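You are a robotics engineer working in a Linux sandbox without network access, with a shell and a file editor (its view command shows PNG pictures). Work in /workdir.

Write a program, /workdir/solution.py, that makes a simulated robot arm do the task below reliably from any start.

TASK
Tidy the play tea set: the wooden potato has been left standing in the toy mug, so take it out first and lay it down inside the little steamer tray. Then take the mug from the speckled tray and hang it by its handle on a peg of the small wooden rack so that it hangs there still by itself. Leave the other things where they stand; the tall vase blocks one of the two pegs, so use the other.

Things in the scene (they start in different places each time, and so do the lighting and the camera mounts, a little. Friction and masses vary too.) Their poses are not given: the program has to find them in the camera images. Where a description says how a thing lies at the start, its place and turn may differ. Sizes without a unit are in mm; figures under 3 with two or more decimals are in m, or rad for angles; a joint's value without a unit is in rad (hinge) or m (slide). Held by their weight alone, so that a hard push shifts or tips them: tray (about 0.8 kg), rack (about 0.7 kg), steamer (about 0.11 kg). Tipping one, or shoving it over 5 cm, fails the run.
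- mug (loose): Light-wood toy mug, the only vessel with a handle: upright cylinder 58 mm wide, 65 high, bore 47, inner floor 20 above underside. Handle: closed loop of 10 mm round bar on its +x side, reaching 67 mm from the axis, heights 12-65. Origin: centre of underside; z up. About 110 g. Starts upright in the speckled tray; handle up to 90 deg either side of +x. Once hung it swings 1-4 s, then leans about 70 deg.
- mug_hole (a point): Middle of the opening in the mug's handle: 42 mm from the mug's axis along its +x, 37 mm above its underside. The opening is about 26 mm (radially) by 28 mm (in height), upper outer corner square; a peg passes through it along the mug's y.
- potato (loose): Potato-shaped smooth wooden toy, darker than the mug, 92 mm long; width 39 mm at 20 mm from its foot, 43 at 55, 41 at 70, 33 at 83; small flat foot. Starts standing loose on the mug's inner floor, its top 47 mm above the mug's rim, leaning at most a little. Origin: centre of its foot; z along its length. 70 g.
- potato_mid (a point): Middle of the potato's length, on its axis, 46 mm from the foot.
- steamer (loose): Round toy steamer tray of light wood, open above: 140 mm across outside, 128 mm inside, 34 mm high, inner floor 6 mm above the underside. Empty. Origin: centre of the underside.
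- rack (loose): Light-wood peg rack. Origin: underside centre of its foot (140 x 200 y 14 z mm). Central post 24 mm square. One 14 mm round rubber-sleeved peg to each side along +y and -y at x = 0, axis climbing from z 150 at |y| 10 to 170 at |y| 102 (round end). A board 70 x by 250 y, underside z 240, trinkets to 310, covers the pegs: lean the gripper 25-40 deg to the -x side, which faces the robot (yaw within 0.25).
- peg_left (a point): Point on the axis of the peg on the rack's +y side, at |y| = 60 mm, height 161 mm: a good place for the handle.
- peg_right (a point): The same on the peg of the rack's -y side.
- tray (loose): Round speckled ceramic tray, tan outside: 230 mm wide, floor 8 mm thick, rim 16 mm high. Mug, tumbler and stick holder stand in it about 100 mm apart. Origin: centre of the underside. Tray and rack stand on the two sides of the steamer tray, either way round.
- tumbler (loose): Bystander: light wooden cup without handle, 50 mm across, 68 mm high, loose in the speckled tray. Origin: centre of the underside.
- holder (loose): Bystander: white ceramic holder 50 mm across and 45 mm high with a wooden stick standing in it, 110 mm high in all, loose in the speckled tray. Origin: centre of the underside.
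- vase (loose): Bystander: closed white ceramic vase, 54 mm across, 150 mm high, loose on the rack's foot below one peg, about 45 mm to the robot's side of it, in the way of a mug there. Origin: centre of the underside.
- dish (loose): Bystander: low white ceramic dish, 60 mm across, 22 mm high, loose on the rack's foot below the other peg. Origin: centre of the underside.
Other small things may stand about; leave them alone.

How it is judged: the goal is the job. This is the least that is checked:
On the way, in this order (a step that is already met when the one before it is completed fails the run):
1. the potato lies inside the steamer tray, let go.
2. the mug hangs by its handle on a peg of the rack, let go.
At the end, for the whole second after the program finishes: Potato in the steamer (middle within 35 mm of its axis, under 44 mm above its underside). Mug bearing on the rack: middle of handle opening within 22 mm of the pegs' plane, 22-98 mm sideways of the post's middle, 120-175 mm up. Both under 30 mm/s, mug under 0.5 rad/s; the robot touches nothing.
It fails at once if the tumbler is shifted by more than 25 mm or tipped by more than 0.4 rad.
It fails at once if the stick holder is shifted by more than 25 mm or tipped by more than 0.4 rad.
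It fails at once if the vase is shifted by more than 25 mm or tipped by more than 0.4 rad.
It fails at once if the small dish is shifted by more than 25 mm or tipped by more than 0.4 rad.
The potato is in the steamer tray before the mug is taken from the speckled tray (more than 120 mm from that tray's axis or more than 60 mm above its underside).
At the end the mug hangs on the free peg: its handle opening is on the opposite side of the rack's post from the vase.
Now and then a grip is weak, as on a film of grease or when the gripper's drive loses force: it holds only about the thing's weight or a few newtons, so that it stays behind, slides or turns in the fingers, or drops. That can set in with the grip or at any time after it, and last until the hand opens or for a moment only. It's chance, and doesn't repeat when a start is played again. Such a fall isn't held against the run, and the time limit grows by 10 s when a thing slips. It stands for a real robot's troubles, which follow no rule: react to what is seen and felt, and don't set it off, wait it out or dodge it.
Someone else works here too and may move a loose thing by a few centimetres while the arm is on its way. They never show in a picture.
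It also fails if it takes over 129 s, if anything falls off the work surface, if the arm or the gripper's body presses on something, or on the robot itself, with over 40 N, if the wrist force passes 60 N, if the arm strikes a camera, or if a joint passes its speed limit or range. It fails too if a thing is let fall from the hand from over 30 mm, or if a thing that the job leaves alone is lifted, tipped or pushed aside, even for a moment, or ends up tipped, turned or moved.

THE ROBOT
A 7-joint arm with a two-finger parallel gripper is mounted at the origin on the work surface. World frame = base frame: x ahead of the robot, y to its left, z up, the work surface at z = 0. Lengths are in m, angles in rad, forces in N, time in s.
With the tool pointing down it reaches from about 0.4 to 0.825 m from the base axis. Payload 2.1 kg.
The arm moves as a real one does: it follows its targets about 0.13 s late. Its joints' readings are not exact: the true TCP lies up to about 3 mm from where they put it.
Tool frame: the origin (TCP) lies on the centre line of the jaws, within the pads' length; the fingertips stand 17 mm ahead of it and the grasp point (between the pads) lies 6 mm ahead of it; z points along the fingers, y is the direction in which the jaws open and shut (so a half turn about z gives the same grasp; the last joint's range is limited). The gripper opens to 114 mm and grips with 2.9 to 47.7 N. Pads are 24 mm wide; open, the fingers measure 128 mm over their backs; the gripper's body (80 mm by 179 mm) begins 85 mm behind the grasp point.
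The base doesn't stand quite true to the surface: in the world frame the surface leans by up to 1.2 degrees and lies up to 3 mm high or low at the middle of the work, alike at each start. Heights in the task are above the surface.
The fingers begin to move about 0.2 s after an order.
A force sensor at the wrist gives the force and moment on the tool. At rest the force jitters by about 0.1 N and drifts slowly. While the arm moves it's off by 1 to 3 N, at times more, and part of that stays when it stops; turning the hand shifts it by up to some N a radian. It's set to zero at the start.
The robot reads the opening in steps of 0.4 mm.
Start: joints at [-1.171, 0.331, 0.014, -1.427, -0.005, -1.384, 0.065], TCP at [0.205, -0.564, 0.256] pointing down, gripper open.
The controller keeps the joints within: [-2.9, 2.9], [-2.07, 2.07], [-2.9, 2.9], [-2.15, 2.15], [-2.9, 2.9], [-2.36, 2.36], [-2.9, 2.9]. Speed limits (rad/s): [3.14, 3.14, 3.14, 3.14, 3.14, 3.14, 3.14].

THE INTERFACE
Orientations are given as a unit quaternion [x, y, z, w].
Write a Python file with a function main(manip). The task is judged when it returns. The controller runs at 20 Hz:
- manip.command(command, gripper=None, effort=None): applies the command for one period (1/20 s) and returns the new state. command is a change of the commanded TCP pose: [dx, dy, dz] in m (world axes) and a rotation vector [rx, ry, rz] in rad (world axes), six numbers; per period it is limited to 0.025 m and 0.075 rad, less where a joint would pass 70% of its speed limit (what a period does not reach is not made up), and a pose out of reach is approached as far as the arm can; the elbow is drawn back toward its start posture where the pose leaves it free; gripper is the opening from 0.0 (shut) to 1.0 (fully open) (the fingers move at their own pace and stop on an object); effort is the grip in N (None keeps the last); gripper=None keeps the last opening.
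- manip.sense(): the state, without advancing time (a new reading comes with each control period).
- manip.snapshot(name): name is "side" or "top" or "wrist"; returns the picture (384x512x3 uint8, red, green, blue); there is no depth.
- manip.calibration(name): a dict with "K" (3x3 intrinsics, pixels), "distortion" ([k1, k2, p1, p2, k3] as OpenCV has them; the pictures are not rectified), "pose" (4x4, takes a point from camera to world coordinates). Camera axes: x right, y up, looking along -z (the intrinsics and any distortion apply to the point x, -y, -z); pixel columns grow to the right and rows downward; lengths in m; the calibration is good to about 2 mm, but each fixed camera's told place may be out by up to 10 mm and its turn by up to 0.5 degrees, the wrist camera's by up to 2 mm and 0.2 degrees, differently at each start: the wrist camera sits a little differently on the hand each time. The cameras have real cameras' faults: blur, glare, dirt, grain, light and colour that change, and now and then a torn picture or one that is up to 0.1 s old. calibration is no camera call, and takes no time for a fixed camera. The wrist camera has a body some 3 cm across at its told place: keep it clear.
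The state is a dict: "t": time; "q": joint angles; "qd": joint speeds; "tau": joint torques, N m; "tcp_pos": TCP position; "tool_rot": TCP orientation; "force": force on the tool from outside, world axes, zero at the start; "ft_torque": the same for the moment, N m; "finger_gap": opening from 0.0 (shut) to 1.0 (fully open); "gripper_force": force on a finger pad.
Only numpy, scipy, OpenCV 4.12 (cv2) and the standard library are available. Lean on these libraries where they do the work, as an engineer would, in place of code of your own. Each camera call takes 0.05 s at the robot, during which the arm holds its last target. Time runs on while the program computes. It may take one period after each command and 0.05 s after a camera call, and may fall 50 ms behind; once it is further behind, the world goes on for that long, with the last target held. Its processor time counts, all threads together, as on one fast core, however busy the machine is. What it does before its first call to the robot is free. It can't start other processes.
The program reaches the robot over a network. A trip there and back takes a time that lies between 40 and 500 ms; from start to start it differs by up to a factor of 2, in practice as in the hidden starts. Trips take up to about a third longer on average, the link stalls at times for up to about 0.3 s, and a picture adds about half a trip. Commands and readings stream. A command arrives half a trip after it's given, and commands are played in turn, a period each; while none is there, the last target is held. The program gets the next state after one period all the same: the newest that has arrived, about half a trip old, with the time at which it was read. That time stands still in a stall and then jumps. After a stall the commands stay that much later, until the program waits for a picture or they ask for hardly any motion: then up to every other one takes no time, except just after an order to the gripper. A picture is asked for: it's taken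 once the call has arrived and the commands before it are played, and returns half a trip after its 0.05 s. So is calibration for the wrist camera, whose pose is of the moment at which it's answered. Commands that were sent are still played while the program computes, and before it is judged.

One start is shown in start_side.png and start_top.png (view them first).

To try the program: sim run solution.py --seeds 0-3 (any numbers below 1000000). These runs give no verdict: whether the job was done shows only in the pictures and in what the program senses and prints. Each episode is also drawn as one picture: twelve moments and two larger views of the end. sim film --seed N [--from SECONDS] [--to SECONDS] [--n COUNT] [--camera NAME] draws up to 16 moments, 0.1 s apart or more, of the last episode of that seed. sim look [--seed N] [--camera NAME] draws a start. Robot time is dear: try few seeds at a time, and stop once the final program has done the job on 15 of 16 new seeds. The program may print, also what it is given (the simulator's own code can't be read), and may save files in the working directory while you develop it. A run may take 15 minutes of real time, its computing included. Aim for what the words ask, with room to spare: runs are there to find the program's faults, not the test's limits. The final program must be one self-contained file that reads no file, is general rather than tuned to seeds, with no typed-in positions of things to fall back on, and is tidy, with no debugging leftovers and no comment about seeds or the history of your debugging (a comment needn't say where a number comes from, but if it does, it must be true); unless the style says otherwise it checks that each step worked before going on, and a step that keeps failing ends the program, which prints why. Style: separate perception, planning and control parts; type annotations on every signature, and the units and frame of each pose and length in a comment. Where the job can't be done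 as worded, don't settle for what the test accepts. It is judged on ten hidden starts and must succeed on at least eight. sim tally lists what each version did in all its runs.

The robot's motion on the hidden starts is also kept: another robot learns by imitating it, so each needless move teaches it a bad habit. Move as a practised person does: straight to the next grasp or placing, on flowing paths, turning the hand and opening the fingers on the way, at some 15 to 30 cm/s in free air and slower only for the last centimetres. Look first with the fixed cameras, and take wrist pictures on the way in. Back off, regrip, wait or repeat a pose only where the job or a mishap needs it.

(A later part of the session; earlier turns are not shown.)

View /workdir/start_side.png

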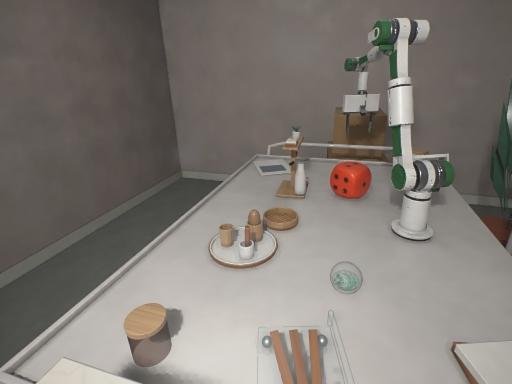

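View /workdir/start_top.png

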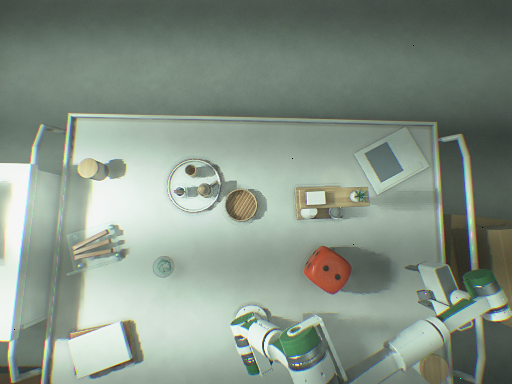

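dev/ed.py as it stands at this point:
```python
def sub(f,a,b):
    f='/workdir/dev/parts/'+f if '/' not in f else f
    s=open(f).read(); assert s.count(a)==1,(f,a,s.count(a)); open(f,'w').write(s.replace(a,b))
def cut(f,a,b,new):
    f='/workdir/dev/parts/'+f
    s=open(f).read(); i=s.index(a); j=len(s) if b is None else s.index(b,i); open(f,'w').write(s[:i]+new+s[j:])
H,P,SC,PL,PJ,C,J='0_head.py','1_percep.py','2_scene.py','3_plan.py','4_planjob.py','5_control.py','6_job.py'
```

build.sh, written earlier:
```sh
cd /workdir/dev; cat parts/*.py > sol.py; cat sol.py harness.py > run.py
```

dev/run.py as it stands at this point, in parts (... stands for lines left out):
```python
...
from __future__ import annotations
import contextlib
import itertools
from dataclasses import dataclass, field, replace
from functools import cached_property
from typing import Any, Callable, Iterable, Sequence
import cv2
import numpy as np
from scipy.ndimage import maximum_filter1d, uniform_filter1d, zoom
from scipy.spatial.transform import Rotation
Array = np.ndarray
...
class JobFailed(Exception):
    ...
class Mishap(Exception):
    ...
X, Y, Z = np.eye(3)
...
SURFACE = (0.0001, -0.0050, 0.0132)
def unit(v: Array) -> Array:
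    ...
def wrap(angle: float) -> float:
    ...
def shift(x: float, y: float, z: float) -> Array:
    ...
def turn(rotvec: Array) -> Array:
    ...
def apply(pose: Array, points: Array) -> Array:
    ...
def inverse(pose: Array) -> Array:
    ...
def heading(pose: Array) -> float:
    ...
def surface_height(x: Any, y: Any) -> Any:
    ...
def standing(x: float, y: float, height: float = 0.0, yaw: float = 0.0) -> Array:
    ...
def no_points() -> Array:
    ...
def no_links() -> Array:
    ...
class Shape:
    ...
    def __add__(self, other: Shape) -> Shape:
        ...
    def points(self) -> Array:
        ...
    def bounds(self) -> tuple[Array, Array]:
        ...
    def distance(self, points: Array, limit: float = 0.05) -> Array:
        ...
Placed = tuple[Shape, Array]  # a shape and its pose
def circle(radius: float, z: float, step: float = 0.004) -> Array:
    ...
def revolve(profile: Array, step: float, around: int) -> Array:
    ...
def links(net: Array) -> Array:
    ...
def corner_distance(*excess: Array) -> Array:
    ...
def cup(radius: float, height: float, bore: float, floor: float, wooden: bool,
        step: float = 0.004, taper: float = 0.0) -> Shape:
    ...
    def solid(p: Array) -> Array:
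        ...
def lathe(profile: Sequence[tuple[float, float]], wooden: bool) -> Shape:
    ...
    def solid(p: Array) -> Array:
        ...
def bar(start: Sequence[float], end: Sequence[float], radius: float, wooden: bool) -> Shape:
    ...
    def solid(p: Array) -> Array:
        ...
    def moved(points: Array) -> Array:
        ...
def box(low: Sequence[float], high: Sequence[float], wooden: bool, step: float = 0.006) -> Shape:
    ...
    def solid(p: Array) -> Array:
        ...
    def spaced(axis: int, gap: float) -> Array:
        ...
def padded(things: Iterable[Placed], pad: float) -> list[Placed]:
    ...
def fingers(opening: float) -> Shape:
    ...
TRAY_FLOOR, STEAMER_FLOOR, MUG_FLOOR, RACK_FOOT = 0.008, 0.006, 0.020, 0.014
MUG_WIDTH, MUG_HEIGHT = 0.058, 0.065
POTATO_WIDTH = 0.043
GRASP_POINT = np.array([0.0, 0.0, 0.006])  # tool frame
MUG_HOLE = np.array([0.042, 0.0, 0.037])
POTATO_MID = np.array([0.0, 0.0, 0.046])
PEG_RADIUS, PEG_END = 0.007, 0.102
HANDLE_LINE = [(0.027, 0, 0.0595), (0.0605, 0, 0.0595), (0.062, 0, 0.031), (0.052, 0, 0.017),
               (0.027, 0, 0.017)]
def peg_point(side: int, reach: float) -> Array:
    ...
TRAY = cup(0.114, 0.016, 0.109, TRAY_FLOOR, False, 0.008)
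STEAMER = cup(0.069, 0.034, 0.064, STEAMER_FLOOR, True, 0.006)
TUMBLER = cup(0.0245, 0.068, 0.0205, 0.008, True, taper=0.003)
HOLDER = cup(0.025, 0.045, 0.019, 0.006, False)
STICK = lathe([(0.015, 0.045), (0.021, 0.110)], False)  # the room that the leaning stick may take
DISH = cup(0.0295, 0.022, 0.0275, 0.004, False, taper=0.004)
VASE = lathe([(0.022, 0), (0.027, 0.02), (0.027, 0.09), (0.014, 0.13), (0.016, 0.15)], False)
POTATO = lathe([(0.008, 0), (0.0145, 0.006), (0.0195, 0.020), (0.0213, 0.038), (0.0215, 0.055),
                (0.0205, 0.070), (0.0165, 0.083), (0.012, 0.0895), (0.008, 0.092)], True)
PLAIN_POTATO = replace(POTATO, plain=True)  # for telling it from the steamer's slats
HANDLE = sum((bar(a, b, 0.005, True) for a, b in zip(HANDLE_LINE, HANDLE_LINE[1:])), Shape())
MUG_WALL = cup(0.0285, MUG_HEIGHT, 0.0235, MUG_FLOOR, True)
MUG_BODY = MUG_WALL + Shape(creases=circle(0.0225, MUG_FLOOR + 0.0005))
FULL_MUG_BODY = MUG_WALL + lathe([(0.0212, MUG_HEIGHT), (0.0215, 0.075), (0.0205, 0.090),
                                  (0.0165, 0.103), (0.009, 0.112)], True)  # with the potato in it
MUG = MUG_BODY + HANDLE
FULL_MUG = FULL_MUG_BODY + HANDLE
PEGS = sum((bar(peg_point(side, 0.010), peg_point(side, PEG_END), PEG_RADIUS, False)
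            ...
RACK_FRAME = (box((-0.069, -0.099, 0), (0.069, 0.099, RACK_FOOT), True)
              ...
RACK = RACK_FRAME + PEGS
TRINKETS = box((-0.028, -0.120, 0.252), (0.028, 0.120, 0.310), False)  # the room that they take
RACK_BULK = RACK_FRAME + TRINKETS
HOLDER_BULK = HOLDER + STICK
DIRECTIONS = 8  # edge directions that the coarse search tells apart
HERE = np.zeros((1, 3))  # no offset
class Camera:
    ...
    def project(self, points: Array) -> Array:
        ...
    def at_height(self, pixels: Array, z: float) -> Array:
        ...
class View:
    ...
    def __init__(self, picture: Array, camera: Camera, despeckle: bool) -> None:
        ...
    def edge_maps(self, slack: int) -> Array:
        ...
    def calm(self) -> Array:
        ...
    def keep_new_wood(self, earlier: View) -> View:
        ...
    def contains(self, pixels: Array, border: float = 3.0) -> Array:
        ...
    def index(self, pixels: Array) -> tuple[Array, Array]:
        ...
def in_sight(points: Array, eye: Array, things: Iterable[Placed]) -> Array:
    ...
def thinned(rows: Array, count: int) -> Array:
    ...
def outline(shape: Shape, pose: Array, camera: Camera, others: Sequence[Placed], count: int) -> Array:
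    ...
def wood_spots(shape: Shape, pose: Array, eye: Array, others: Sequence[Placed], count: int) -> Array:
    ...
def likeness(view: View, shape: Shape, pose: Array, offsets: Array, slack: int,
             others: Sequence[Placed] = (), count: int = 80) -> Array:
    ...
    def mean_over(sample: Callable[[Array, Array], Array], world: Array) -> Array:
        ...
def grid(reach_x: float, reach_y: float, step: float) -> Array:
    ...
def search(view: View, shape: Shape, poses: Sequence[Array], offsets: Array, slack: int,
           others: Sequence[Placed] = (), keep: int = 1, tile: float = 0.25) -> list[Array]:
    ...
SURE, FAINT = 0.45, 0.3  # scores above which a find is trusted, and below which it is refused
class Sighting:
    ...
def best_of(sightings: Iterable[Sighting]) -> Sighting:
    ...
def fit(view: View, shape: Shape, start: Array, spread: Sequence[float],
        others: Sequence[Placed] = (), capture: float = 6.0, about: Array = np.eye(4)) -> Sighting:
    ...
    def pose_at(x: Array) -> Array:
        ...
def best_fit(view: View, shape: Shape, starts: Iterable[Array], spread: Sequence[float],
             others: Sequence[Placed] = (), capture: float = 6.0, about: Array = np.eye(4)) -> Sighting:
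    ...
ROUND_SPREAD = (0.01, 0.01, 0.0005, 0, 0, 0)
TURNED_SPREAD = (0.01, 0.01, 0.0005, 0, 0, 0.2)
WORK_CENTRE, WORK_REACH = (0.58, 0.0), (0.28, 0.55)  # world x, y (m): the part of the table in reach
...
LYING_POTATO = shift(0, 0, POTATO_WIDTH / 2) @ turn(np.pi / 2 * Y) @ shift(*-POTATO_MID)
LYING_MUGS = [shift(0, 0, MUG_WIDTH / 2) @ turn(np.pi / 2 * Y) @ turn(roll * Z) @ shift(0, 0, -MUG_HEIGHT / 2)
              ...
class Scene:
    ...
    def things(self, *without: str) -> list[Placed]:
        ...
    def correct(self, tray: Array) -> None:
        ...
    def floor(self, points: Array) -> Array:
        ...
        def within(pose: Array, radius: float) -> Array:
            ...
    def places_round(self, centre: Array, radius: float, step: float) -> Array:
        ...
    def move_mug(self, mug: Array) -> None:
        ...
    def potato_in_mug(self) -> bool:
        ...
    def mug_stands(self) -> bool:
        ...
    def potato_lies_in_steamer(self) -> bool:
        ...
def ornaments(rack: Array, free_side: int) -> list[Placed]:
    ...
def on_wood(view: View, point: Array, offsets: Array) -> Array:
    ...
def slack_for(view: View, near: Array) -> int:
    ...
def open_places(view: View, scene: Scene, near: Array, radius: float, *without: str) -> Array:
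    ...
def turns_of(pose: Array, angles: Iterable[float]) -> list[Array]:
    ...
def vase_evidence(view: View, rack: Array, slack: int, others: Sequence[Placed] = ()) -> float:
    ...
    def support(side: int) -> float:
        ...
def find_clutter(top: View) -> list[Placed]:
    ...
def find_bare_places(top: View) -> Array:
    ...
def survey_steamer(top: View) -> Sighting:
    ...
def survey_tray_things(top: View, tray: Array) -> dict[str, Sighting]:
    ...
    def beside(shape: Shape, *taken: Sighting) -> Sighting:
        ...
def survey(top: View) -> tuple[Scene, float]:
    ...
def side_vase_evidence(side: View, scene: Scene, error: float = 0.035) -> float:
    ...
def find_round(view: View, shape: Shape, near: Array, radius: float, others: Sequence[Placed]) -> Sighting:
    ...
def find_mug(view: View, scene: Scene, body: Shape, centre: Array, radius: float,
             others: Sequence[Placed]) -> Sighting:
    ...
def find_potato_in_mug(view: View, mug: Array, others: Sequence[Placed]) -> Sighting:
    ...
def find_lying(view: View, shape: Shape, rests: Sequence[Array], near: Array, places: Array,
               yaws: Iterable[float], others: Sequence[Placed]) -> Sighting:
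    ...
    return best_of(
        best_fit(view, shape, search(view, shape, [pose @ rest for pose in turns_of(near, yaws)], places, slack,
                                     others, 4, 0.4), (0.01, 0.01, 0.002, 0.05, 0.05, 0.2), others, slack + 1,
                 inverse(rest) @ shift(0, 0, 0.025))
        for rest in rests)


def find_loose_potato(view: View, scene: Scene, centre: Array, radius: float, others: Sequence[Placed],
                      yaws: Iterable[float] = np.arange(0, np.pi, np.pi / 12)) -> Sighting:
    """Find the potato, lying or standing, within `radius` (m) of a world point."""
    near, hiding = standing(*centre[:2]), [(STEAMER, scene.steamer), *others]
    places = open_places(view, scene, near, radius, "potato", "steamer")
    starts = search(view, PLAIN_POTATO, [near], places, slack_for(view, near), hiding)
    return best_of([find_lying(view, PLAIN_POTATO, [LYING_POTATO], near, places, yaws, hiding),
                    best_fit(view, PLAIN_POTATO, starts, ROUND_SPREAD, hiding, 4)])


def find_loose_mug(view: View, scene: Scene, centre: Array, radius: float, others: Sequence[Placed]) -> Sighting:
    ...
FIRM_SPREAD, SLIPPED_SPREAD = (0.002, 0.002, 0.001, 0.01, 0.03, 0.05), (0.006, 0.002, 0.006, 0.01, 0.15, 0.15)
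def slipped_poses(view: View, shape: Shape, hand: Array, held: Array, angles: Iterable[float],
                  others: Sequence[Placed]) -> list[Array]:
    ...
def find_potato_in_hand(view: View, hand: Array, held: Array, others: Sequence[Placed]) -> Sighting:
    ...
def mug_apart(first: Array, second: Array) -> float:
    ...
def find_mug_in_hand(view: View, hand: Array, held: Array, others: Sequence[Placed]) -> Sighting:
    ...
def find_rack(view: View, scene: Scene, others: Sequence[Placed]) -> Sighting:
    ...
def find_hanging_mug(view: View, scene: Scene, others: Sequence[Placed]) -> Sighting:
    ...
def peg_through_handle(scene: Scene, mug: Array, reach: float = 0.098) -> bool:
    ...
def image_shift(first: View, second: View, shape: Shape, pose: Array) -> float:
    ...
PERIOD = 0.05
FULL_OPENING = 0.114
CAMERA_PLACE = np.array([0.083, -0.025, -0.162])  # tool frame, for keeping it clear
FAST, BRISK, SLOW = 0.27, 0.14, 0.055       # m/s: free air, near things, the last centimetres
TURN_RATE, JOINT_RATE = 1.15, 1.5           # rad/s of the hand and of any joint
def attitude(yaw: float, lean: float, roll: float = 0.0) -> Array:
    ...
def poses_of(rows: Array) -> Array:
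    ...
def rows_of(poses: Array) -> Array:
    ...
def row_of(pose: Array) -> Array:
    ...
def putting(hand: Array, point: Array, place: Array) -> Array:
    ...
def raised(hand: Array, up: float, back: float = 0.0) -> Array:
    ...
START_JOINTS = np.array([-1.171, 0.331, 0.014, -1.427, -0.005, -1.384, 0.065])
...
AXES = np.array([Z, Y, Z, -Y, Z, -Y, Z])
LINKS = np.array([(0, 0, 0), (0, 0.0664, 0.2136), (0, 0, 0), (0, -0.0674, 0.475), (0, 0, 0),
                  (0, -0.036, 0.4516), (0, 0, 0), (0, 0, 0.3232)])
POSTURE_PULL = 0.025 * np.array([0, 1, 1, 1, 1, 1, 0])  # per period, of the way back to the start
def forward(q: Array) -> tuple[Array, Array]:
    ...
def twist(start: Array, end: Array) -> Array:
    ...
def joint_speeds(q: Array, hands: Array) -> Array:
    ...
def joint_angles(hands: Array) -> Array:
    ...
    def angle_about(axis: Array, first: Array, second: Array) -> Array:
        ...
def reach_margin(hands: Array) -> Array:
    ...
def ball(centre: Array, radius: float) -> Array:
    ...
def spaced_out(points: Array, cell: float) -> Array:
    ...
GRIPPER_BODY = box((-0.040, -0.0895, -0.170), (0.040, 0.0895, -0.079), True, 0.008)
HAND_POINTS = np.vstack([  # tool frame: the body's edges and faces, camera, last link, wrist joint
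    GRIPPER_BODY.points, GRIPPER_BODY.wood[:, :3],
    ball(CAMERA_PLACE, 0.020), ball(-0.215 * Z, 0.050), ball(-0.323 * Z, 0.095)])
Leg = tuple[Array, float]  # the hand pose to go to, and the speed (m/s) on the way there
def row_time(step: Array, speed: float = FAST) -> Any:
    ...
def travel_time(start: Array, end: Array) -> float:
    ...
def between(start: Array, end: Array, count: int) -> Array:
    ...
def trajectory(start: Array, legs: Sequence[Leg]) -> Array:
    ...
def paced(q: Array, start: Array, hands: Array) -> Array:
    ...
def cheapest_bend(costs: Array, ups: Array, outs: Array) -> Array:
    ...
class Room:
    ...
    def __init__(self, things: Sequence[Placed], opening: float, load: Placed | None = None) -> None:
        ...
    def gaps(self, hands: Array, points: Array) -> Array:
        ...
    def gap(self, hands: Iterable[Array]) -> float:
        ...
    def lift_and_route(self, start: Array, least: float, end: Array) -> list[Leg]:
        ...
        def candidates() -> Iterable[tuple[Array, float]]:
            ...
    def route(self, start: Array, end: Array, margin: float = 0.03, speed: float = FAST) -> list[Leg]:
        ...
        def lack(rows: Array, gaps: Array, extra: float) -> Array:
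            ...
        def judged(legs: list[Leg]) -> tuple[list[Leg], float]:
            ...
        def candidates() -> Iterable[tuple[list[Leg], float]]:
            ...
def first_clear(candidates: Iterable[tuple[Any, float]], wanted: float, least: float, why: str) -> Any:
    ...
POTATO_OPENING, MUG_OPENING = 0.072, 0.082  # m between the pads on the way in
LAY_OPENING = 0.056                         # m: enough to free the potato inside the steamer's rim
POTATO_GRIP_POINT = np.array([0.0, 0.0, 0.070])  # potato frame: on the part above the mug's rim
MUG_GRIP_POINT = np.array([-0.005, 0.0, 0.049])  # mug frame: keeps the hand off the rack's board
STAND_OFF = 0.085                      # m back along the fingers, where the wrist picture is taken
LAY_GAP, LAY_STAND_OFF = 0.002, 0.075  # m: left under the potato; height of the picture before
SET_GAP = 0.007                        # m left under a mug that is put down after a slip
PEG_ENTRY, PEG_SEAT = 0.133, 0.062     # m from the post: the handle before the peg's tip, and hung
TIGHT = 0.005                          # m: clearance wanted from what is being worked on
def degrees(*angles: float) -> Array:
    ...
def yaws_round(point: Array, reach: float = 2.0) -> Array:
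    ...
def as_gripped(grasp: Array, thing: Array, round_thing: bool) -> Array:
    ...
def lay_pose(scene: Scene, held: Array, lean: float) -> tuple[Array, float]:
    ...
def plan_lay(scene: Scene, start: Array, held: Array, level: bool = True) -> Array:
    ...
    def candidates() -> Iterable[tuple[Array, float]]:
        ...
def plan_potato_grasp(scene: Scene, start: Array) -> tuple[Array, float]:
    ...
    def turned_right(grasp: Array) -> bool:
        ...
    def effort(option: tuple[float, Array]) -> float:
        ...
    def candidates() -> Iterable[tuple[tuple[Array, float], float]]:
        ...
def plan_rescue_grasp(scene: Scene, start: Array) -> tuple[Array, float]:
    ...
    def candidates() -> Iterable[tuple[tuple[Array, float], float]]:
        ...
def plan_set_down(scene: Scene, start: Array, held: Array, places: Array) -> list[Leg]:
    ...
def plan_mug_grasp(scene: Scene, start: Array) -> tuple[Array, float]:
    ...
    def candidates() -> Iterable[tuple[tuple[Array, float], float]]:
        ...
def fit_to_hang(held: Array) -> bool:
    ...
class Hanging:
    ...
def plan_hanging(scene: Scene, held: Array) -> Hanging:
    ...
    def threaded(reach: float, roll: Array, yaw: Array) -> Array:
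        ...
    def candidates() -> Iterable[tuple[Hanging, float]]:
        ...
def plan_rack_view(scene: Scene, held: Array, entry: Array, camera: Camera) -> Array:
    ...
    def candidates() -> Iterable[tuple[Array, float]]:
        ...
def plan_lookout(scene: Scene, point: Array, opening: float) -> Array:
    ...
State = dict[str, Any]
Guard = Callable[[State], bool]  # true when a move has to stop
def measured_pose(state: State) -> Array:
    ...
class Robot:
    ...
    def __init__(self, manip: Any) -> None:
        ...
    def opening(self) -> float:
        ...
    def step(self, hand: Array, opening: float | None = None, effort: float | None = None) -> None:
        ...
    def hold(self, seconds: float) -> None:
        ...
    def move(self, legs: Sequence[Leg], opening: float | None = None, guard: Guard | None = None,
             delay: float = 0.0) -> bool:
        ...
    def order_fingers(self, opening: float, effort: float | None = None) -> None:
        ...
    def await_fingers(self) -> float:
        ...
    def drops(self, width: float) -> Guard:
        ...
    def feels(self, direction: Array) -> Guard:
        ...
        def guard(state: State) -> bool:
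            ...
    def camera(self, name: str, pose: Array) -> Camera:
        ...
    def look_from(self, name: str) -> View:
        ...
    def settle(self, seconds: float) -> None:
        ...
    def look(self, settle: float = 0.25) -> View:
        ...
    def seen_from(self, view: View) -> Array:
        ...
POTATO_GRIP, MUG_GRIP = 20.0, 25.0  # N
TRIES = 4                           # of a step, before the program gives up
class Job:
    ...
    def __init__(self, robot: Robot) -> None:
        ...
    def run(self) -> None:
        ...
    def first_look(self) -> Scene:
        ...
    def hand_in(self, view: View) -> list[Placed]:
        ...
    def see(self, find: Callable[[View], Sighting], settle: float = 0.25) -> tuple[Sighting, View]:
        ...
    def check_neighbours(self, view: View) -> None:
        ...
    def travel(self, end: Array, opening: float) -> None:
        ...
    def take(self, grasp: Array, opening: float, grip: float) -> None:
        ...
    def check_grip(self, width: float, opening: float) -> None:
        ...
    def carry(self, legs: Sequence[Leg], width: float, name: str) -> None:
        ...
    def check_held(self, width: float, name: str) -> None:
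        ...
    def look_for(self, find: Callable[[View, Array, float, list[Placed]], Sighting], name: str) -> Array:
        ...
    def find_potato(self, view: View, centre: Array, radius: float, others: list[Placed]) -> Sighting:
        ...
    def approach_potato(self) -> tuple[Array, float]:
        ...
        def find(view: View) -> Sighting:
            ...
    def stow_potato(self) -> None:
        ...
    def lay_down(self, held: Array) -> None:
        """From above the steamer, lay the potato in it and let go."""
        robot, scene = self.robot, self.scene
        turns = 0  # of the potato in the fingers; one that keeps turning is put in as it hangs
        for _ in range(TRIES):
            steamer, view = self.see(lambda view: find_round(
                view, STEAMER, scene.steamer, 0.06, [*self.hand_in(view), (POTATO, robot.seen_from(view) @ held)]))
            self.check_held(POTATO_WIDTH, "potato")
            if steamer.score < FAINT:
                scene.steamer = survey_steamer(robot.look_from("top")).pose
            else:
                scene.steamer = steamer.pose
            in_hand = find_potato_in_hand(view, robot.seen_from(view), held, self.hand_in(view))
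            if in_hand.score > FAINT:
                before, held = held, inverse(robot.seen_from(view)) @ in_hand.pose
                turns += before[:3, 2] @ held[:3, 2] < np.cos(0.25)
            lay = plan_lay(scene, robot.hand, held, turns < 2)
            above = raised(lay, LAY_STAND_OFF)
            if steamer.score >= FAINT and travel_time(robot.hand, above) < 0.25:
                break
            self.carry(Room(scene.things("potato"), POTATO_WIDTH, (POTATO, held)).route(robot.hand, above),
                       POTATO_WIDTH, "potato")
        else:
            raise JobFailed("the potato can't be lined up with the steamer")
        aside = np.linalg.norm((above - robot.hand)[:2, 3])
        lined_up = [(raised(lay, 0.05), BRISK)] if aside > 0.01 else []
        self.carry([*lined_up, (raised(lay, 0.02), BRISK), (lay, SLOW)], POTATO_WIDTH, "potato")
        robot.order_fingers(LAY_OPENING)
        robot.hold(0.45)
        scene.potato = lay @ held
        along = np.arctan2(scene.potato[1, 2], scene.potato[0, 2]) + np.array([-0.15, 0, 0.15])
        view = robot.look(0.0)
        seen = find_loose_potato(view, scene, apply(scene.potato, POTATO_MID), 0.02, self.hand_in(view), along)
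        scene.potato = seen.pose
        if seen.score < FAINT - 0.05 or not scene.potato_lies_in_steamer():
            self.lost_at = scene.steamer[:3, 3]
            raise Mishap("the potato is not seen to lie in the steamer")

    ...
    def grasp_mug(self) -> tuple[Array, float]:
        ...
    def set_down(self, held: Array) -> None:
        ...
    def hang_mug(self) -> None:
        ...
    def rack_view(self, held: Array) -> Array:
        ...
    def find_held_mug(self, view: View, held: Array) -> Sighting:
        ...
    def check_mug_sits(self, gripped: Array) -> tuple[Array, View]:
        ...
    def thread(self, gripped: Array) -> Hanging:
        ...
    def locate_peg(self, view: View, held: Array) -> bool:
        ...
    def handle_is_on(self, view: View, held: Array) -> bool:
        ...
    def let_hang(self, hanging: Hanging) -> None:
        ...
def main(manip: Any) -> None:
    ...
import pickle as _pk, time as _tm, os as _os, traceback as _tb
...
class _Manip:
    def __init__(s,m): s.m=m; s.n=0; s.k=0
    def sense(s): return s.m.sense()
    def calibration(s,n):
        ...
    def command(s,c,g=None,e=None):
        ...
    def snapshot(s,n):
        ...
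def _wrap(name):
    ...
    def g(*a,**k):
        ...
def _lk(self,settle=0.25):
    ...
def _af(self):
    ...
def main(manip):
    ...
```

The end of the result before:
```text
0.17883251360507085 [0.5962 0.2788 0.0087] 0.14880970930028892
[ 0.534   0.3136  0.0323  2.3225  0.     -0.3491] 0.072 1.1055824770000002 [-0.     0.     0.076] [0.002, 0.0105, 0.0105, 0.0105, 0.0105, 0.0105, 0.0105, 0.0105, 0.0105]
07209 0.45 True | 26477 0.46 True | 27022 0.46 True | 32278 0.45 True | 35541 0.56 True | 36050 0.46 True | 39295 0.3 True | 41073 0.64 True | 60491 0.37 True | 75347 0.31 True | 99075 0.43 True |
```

```bash
cd /workdir/dev; python3 - <<'E'
from ed import *
sub(SC,'''def find_loose_potato(view: View, scene: Scene, centre: Array, radius: float, others: Sequence[Placed],
                      yaws: Iterable[float] = np.arange(0, np.pi, np.pi / 12)) -> Sighting:''','''def find_laid_potato(view: View, scene: Scene, others: Sequence[Placed]) -> Sighting:
    """Find the potato where it was just laid, or has rolled to."""
    near = standing(*apply(scene.potato, POTATO_MID)[:2])
    yaws = np.arctan2(scene.potato[1, 2], scene.potato[0, 2]) + np.array([-0.15, 0, 0.15])
    return find_lying(view, POTATO, [LYING_POTATO], near, open_places(view, scene, near, 0.02, "potato", "steamer"),
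                      yaws, [(STEAMER, scene.steamer), *others])


def find_loose_potato(view: View, scene: Scene, centre: Array, radius: float, others: Sequence[Placed]) -> Sighting:''')
sub(SC,'''    return best_of([find_lying(view, PLAIN_POTATO, [LYING_POTATO], near, places, yaws, hiding),''','''    yaws = np.arange(0, np.pi, np.pi / 12)
    return best_of([find_lying(view, PLAIN_POTATO, [LYING_POTATO], near, places, yaws, hiding),''')
cut(J,"        along = np.arctan2(scene.potato[1, 2]","            self.lost_at = scene.steamer",'''        was_level = abs(scene.potato[2, 2]) < 0.5
        view = robot.look(0.0)
        seen = find_laid_potato(view, scene, self.hand_in(view))
        if seen.score > FAINT:
            scene.potato = seen.pose
        if not (was_level and seen.score > FAINT and scene.potato_lies_in_steamer()):
''')
E
sh build.sh; cd ..; echo "[(1,30,8,'open'),(3,26,8,'open')]" > dev/fault.txt; sim run dev/run.py --seeds 15-16; sim tally | tail -2
```

```text
seed 15: ran (52.62 s, 11.52 s of it while the program computed)
  peaks (forces smoothed over 0.04 s; joint_speed as a share of its limit): {'wrist_N': 1.93, 'joint_speed': 0.52}
  printed:
      survey 0.54 side 1 steamer=[535. 101.]/0.00 mug=[ 627. -131.]/-0.38 rack=[572. 307.]/-0.23 cpu=1.17
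        0.0 vase_evidence 0.24
        4.3 roundTRAY #1 s=0.64 p=[ 567 -123   -5] h=0.00
        4.3 mugFULL_MUG_BODY #1 s=0.64 p=[ 628 -130    3] h=-0.37
        4.3 potato_in_mug #1 s=0.66 p=[ 629 -130   23] h=-0.37
            lay [-69.   0.  40.] cpu=0.03
            grip 41.5 19.8 off [0.2 0.  0.4]
       FAULT open
       10.2 roundSTEAMER #2 s=0.66 p=[540 106  -1] h=0.00
    Try 1 to lay the potato in the steamer: the potato slipped out of the fingers.
       13.4 roundSTEAMER #3 s=0.79 p=[535 109  -1] h=0.00
       13.4 mugFULL_MUG_BODY #3 s=0.19 p=[544 -75   4] h=-0.43 cpu=1.3
       13.4 loose_potato #3 s=0.30 p=[620 210  35] h=1.66 z=[-0.98  0.2   0.  ] cpu=0.5
       13.4 mugFULL_MUG_BODY #4 s=0.41 p=[738  15  -3] h=1.27 cpu=0.3
       13.4 potato_in_mug #4 s=0.40 p=[738  14  17] h=1.27
       13.4 loose_potato #4 s=0.22 p=[759 -14  17] h=1.89 z=[-0.04  1.    0.02]
            off [0.3 3.2 0.2]
       18.0 mugFULL_MUG_BODY #5 s=0.06 p=[735  34  -3] h=-1.80 cpu=1.1
       18.0 loose_potato #5 s=0.10 p=[810   2  18] h=-0.21 z=[-0.69  0.72 -0.01]
       18.0 mugFULL_MUG_BODY #6 s=0.08 p=[685  33  -3] h=0.48 cpu=1.2
       18.0 loose_potato #6 s=0.11 p=[812   7  18] h=0.40 z=[-0.74  0.67 -0.  ]
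    Try 2 to lay the potato in the steamer: the potato is not where it was.
       22.3 roundSTEAMER #7 s=0.31 p=[535 108  -1] h=0.00
       22.3 mugFULL_MUG_BODY #7 s=0.29 p=[612  76  -2] h=-2.68 cpu=1.4
       22.3 loose_potato #7 s=0.38 p=[489  56  26] h=1.68 z=[0.97 0.22 0.  ] cpu=0.4
       22.3 mugFULL_MUG_BODY #8 s=0.13 p=[758  -8  -4] h=2.83 cpu=0.3
       22.3 loose_potato #8 s=0.13 p=[867 144  19] h=1.79 z=[-0.99  0.11  0.  ]
       26.7 roundSTEAMER #9 s=0.06 p=[528  66  -2] h=0.00
       26.7 mugFULL_MUG_BODY #9 s=0.23 p=[ 671 -126   -5] h=-3.08 cpu=1.0
       26.7 loose_potato #9 s=0.24 p=[ 628 -176   24] h=1.99 z=[-0.02  1.    0.01] cpu=0.3
       26.7 mugFULL_MUG_BODY #10 s=0.44 p=[747  16  -3] h=1.42 cpu=0.3
       26.7 potato_in_mug #10 s=0.28 p=[746  16  17] h=1.42
       26.7 loose_potato #10 s=0.17 p=[ 86 103  22] h=1.99 z=[-0.93  0.37  0.01] cpu=0.3
       32.1 roundSTEAMER #11 s=0.43 p=[539 100  -2] h=0.00
       32.1 mugFULL_MUG_BODY #11 s=0.30 p=[622 113  -2] h=2.35 cpu=1.4
       32.1 potato_in_mug #11 s=0.09 p=[622 113  18] h=2.35
       32.1 loose_potato #11 s=0.30 p=[519 108  25] h=1.19 z=[0.94 0.35 0.01] cpu=0.3
       32.1 mugFULL_MUG_BODY #12 s=0.40 p=[748  18  -3] h=1.47 cpu=0.3
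       32.1 potato_in_mug #12 s=0.20 p=[747  17  17] h=1.47
       32.1 loose_potato #12 s=0.15 p=[736 522  25] h=2.20 z=[ 0.81  0.58 -0.  ] cpu=0.3
       37.2 mugMUG_BODY #13 s=0.00 p=[0 0 0] h=0.00
       37.2 loose_potato #13 s=0.34 p=[501 114  27] h=2.62 z=[ 0.97  0.23 -0.01] cpu=0.5
       37.2 mugMUG_BODY #14 s=0.00 p=[0 0 0] h=0.00
       37.2 loose_potato #14 s=0.38 p=[502 113  27] h=2.50 z=[ 0.96  0.27 -0.01] cpu=0.5
       37.2 plan_potato_grasp cpu=0.64
       40.6 mugMUG_BODY #15 s=0.00 p=[0 0 0] h=0.00
       40.6 loose_potato #15 s=0.27 p=[519  45  26] h=1.82 z=[0.84 0.54 0.  ] cpu=0.5
       40.6 mugMUG_BODY #16 s=0.00 p=[0 0 0] h=0.00
       40.6 loose_potato #16 s=0.28 p=[519  45  25] h=1.87 z=[0.84 0.55 0.  ] cpu=0.5
    Try 3 to lay the potato in the steamer: the potato is not where it was.
       43.7 roundSTEAMER #17 s=0.79 p=[534 109  -1] h=0.00
       43.7 mugFULL_MUG_BODY #17 s=0.20 p=[669 -39  -4] h=2.69 cpu=1.1
       43.7 loose_potato #17 s=0.34 p=[529 228  36] h=1.86 z=[ 1.   -0.09 -0.  ] cpu=0.6
       43.7 mugFULL_MUG_BODY #18 s=0.39 p=[742  17  -3] h=1.30 cpu=0.3
       43.7 potato_in_mug #18 s=0.30 p=[742  17  17] h=1.30
       43.7 loose_potato #18 s=0.15 p=[339 165  22] h=1.87 z=[0.86 0.51 0.  ]
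            off [0.3 2.2 0.3]
       48.3 mugFULL_MUG_BODY #19 s=0.06 p=[733  35  -3] h=-1.78 cpu=1.1
       48.3 loose_potato #19 s=0.07 p=[643  48  19] h=1.70 z=[ 1.    0.09 -0.  ]
       48.3 mugFULL_MUG_BODY #20 s=0.07 p=[734  36  -3] h=-1.75 cpu=1.2
       48.3 loose_potato #20 s=0.07 p=[641  46  19] h=2.01 z=[ 1.    0.08 -0.01]
    Try 4 to lay the potato in the steamer: the potato is not where it was.
    Stopped: could not lay the potato in the steamer in 4 tries.
    log 63341
seed 16: ran (34.63 s, 2.17 s of it while the program computed)
  peaks (forces smoothed over 0.04 s; joint_speed as a share of its limit): {'wrist_N': 1.27, 'joint_speed': 0.55}; upsets: ['steamer was moved 20 mm at 4.0 s']
  printed:
      survey 0.47 side 1 steamer=[429.  32.]/0.00 mug=[484. 195.]/0.65 rack=[ 554. -336.]/-0.06 cpu=1.59
        0.0 vase_evidence 0.27
        4.8 roundTRAY #1 s=0.66 p=[496 258   1] h=0.00
        4.8 mugFULL_MUG_BODY #1 s=0.71 p=[487 201   8] h=0.68
        4.8 potato_in_mug #1 s=0.60 p=[487 201  28] h=0.68
            lay [ 6. -0. 45.] cpu=0.06
            grip 41.9 20.0 off [-0.6  0.  -0.4]
       FAULT open
    Try 1 to lay the potato in the steamer: the potato slipped out of the fingers.
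       12.2 roundSTEAMER #2 s=0.75 p=[453  38  -2] h=0.00
       12.2 mugFULL_MUG_BODY #2 s=0.69 p=[487 209   8] h=0.76
       12.2 potato_in_mug #2 s=0.67 p=[487 208  28] h=0.76
       15.2 mugFULL_MUG_BODY #3 s=0.61 p=[489 202   8] h=0.74
       15.2 potato_in_mug #3 s=0.23 p=[489 203  29] h=0.74
       15.2 loose_potato #3 s=0.16 p=[494 102  21] h=2.81 z=[-0.13  0.99  0.  ]
       15.2 mugFULL_MUG_BODY #4 s=0.59 p=[486 200   8] h=0.76
       15.2 potato_in_mug #4 s=0.66 p=[486 199  28] h=0.76
            lay [16.  0. 45.] cpu=0.05
            grip 0.4 0.0 off [0.2 0.2 0.3]
            grip 71.5 0.0 off [0.2 0.2 0.3]
    Try 2 to lay the potato in the steamer: the fingers stopped at 0 mm.
       21.4 mugFULL_MUG_BODY #5 s=0.62 p=[489 203   8] h=0.75
       21.4 potato_in_mug #5 s=0.37 p=[489 203  28] h=0.75
       21.4 loose_potato #5 s=0.20 p=[515  93  21] h=1.90 z=[-0.53  0.85  0.01]
            lay [16.  0. 45.] cpu=0.06
            grip 0.4 0.0 off [0.1 0.5 0.3]
            grip 71.5 0.0 off [0.2 0.1 0.1]
    Try 3 to lay the potato in the steamer: the fingers stopped at 0 mm.
       27.2 mugFULL_MUG_BODY #6 s=0.62 p=[488 203   8] h=0.75
       27.2 potato_in_mug #6 s=0.37 p=[488 203  28] h=0.75
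       27.2 loose_potato #6 s=0.14 p=[512  99  21] h=1.86 z=[-0.55  0.83  0.01]
            lay [16.  0. 45.] cpu=0.05
            grip 0.4 0.0 off [0.2 0.2 0.2]
            grip 71.5 0.0 off [0.2 0.2 0.3]
    Try 4 to lay the potato in the steamer: the fingers stopped at 0 mm.
    Stopped: could not lay the potato in the steamer in 4 tries.
    log 43109
seed 15 drawn, picture: /workdir/pics/film_22_15.png
seed 16 drawn, picture: /workdir/pics/film_22_16.png
2 run
version 9, dev/run.py: 2 runs, on seeds 15-16; peak wrist force 2 N, highest fall 29 mm, largest shift of a thing to be left alone 0 mm
The program as it stands hasn't run.
```

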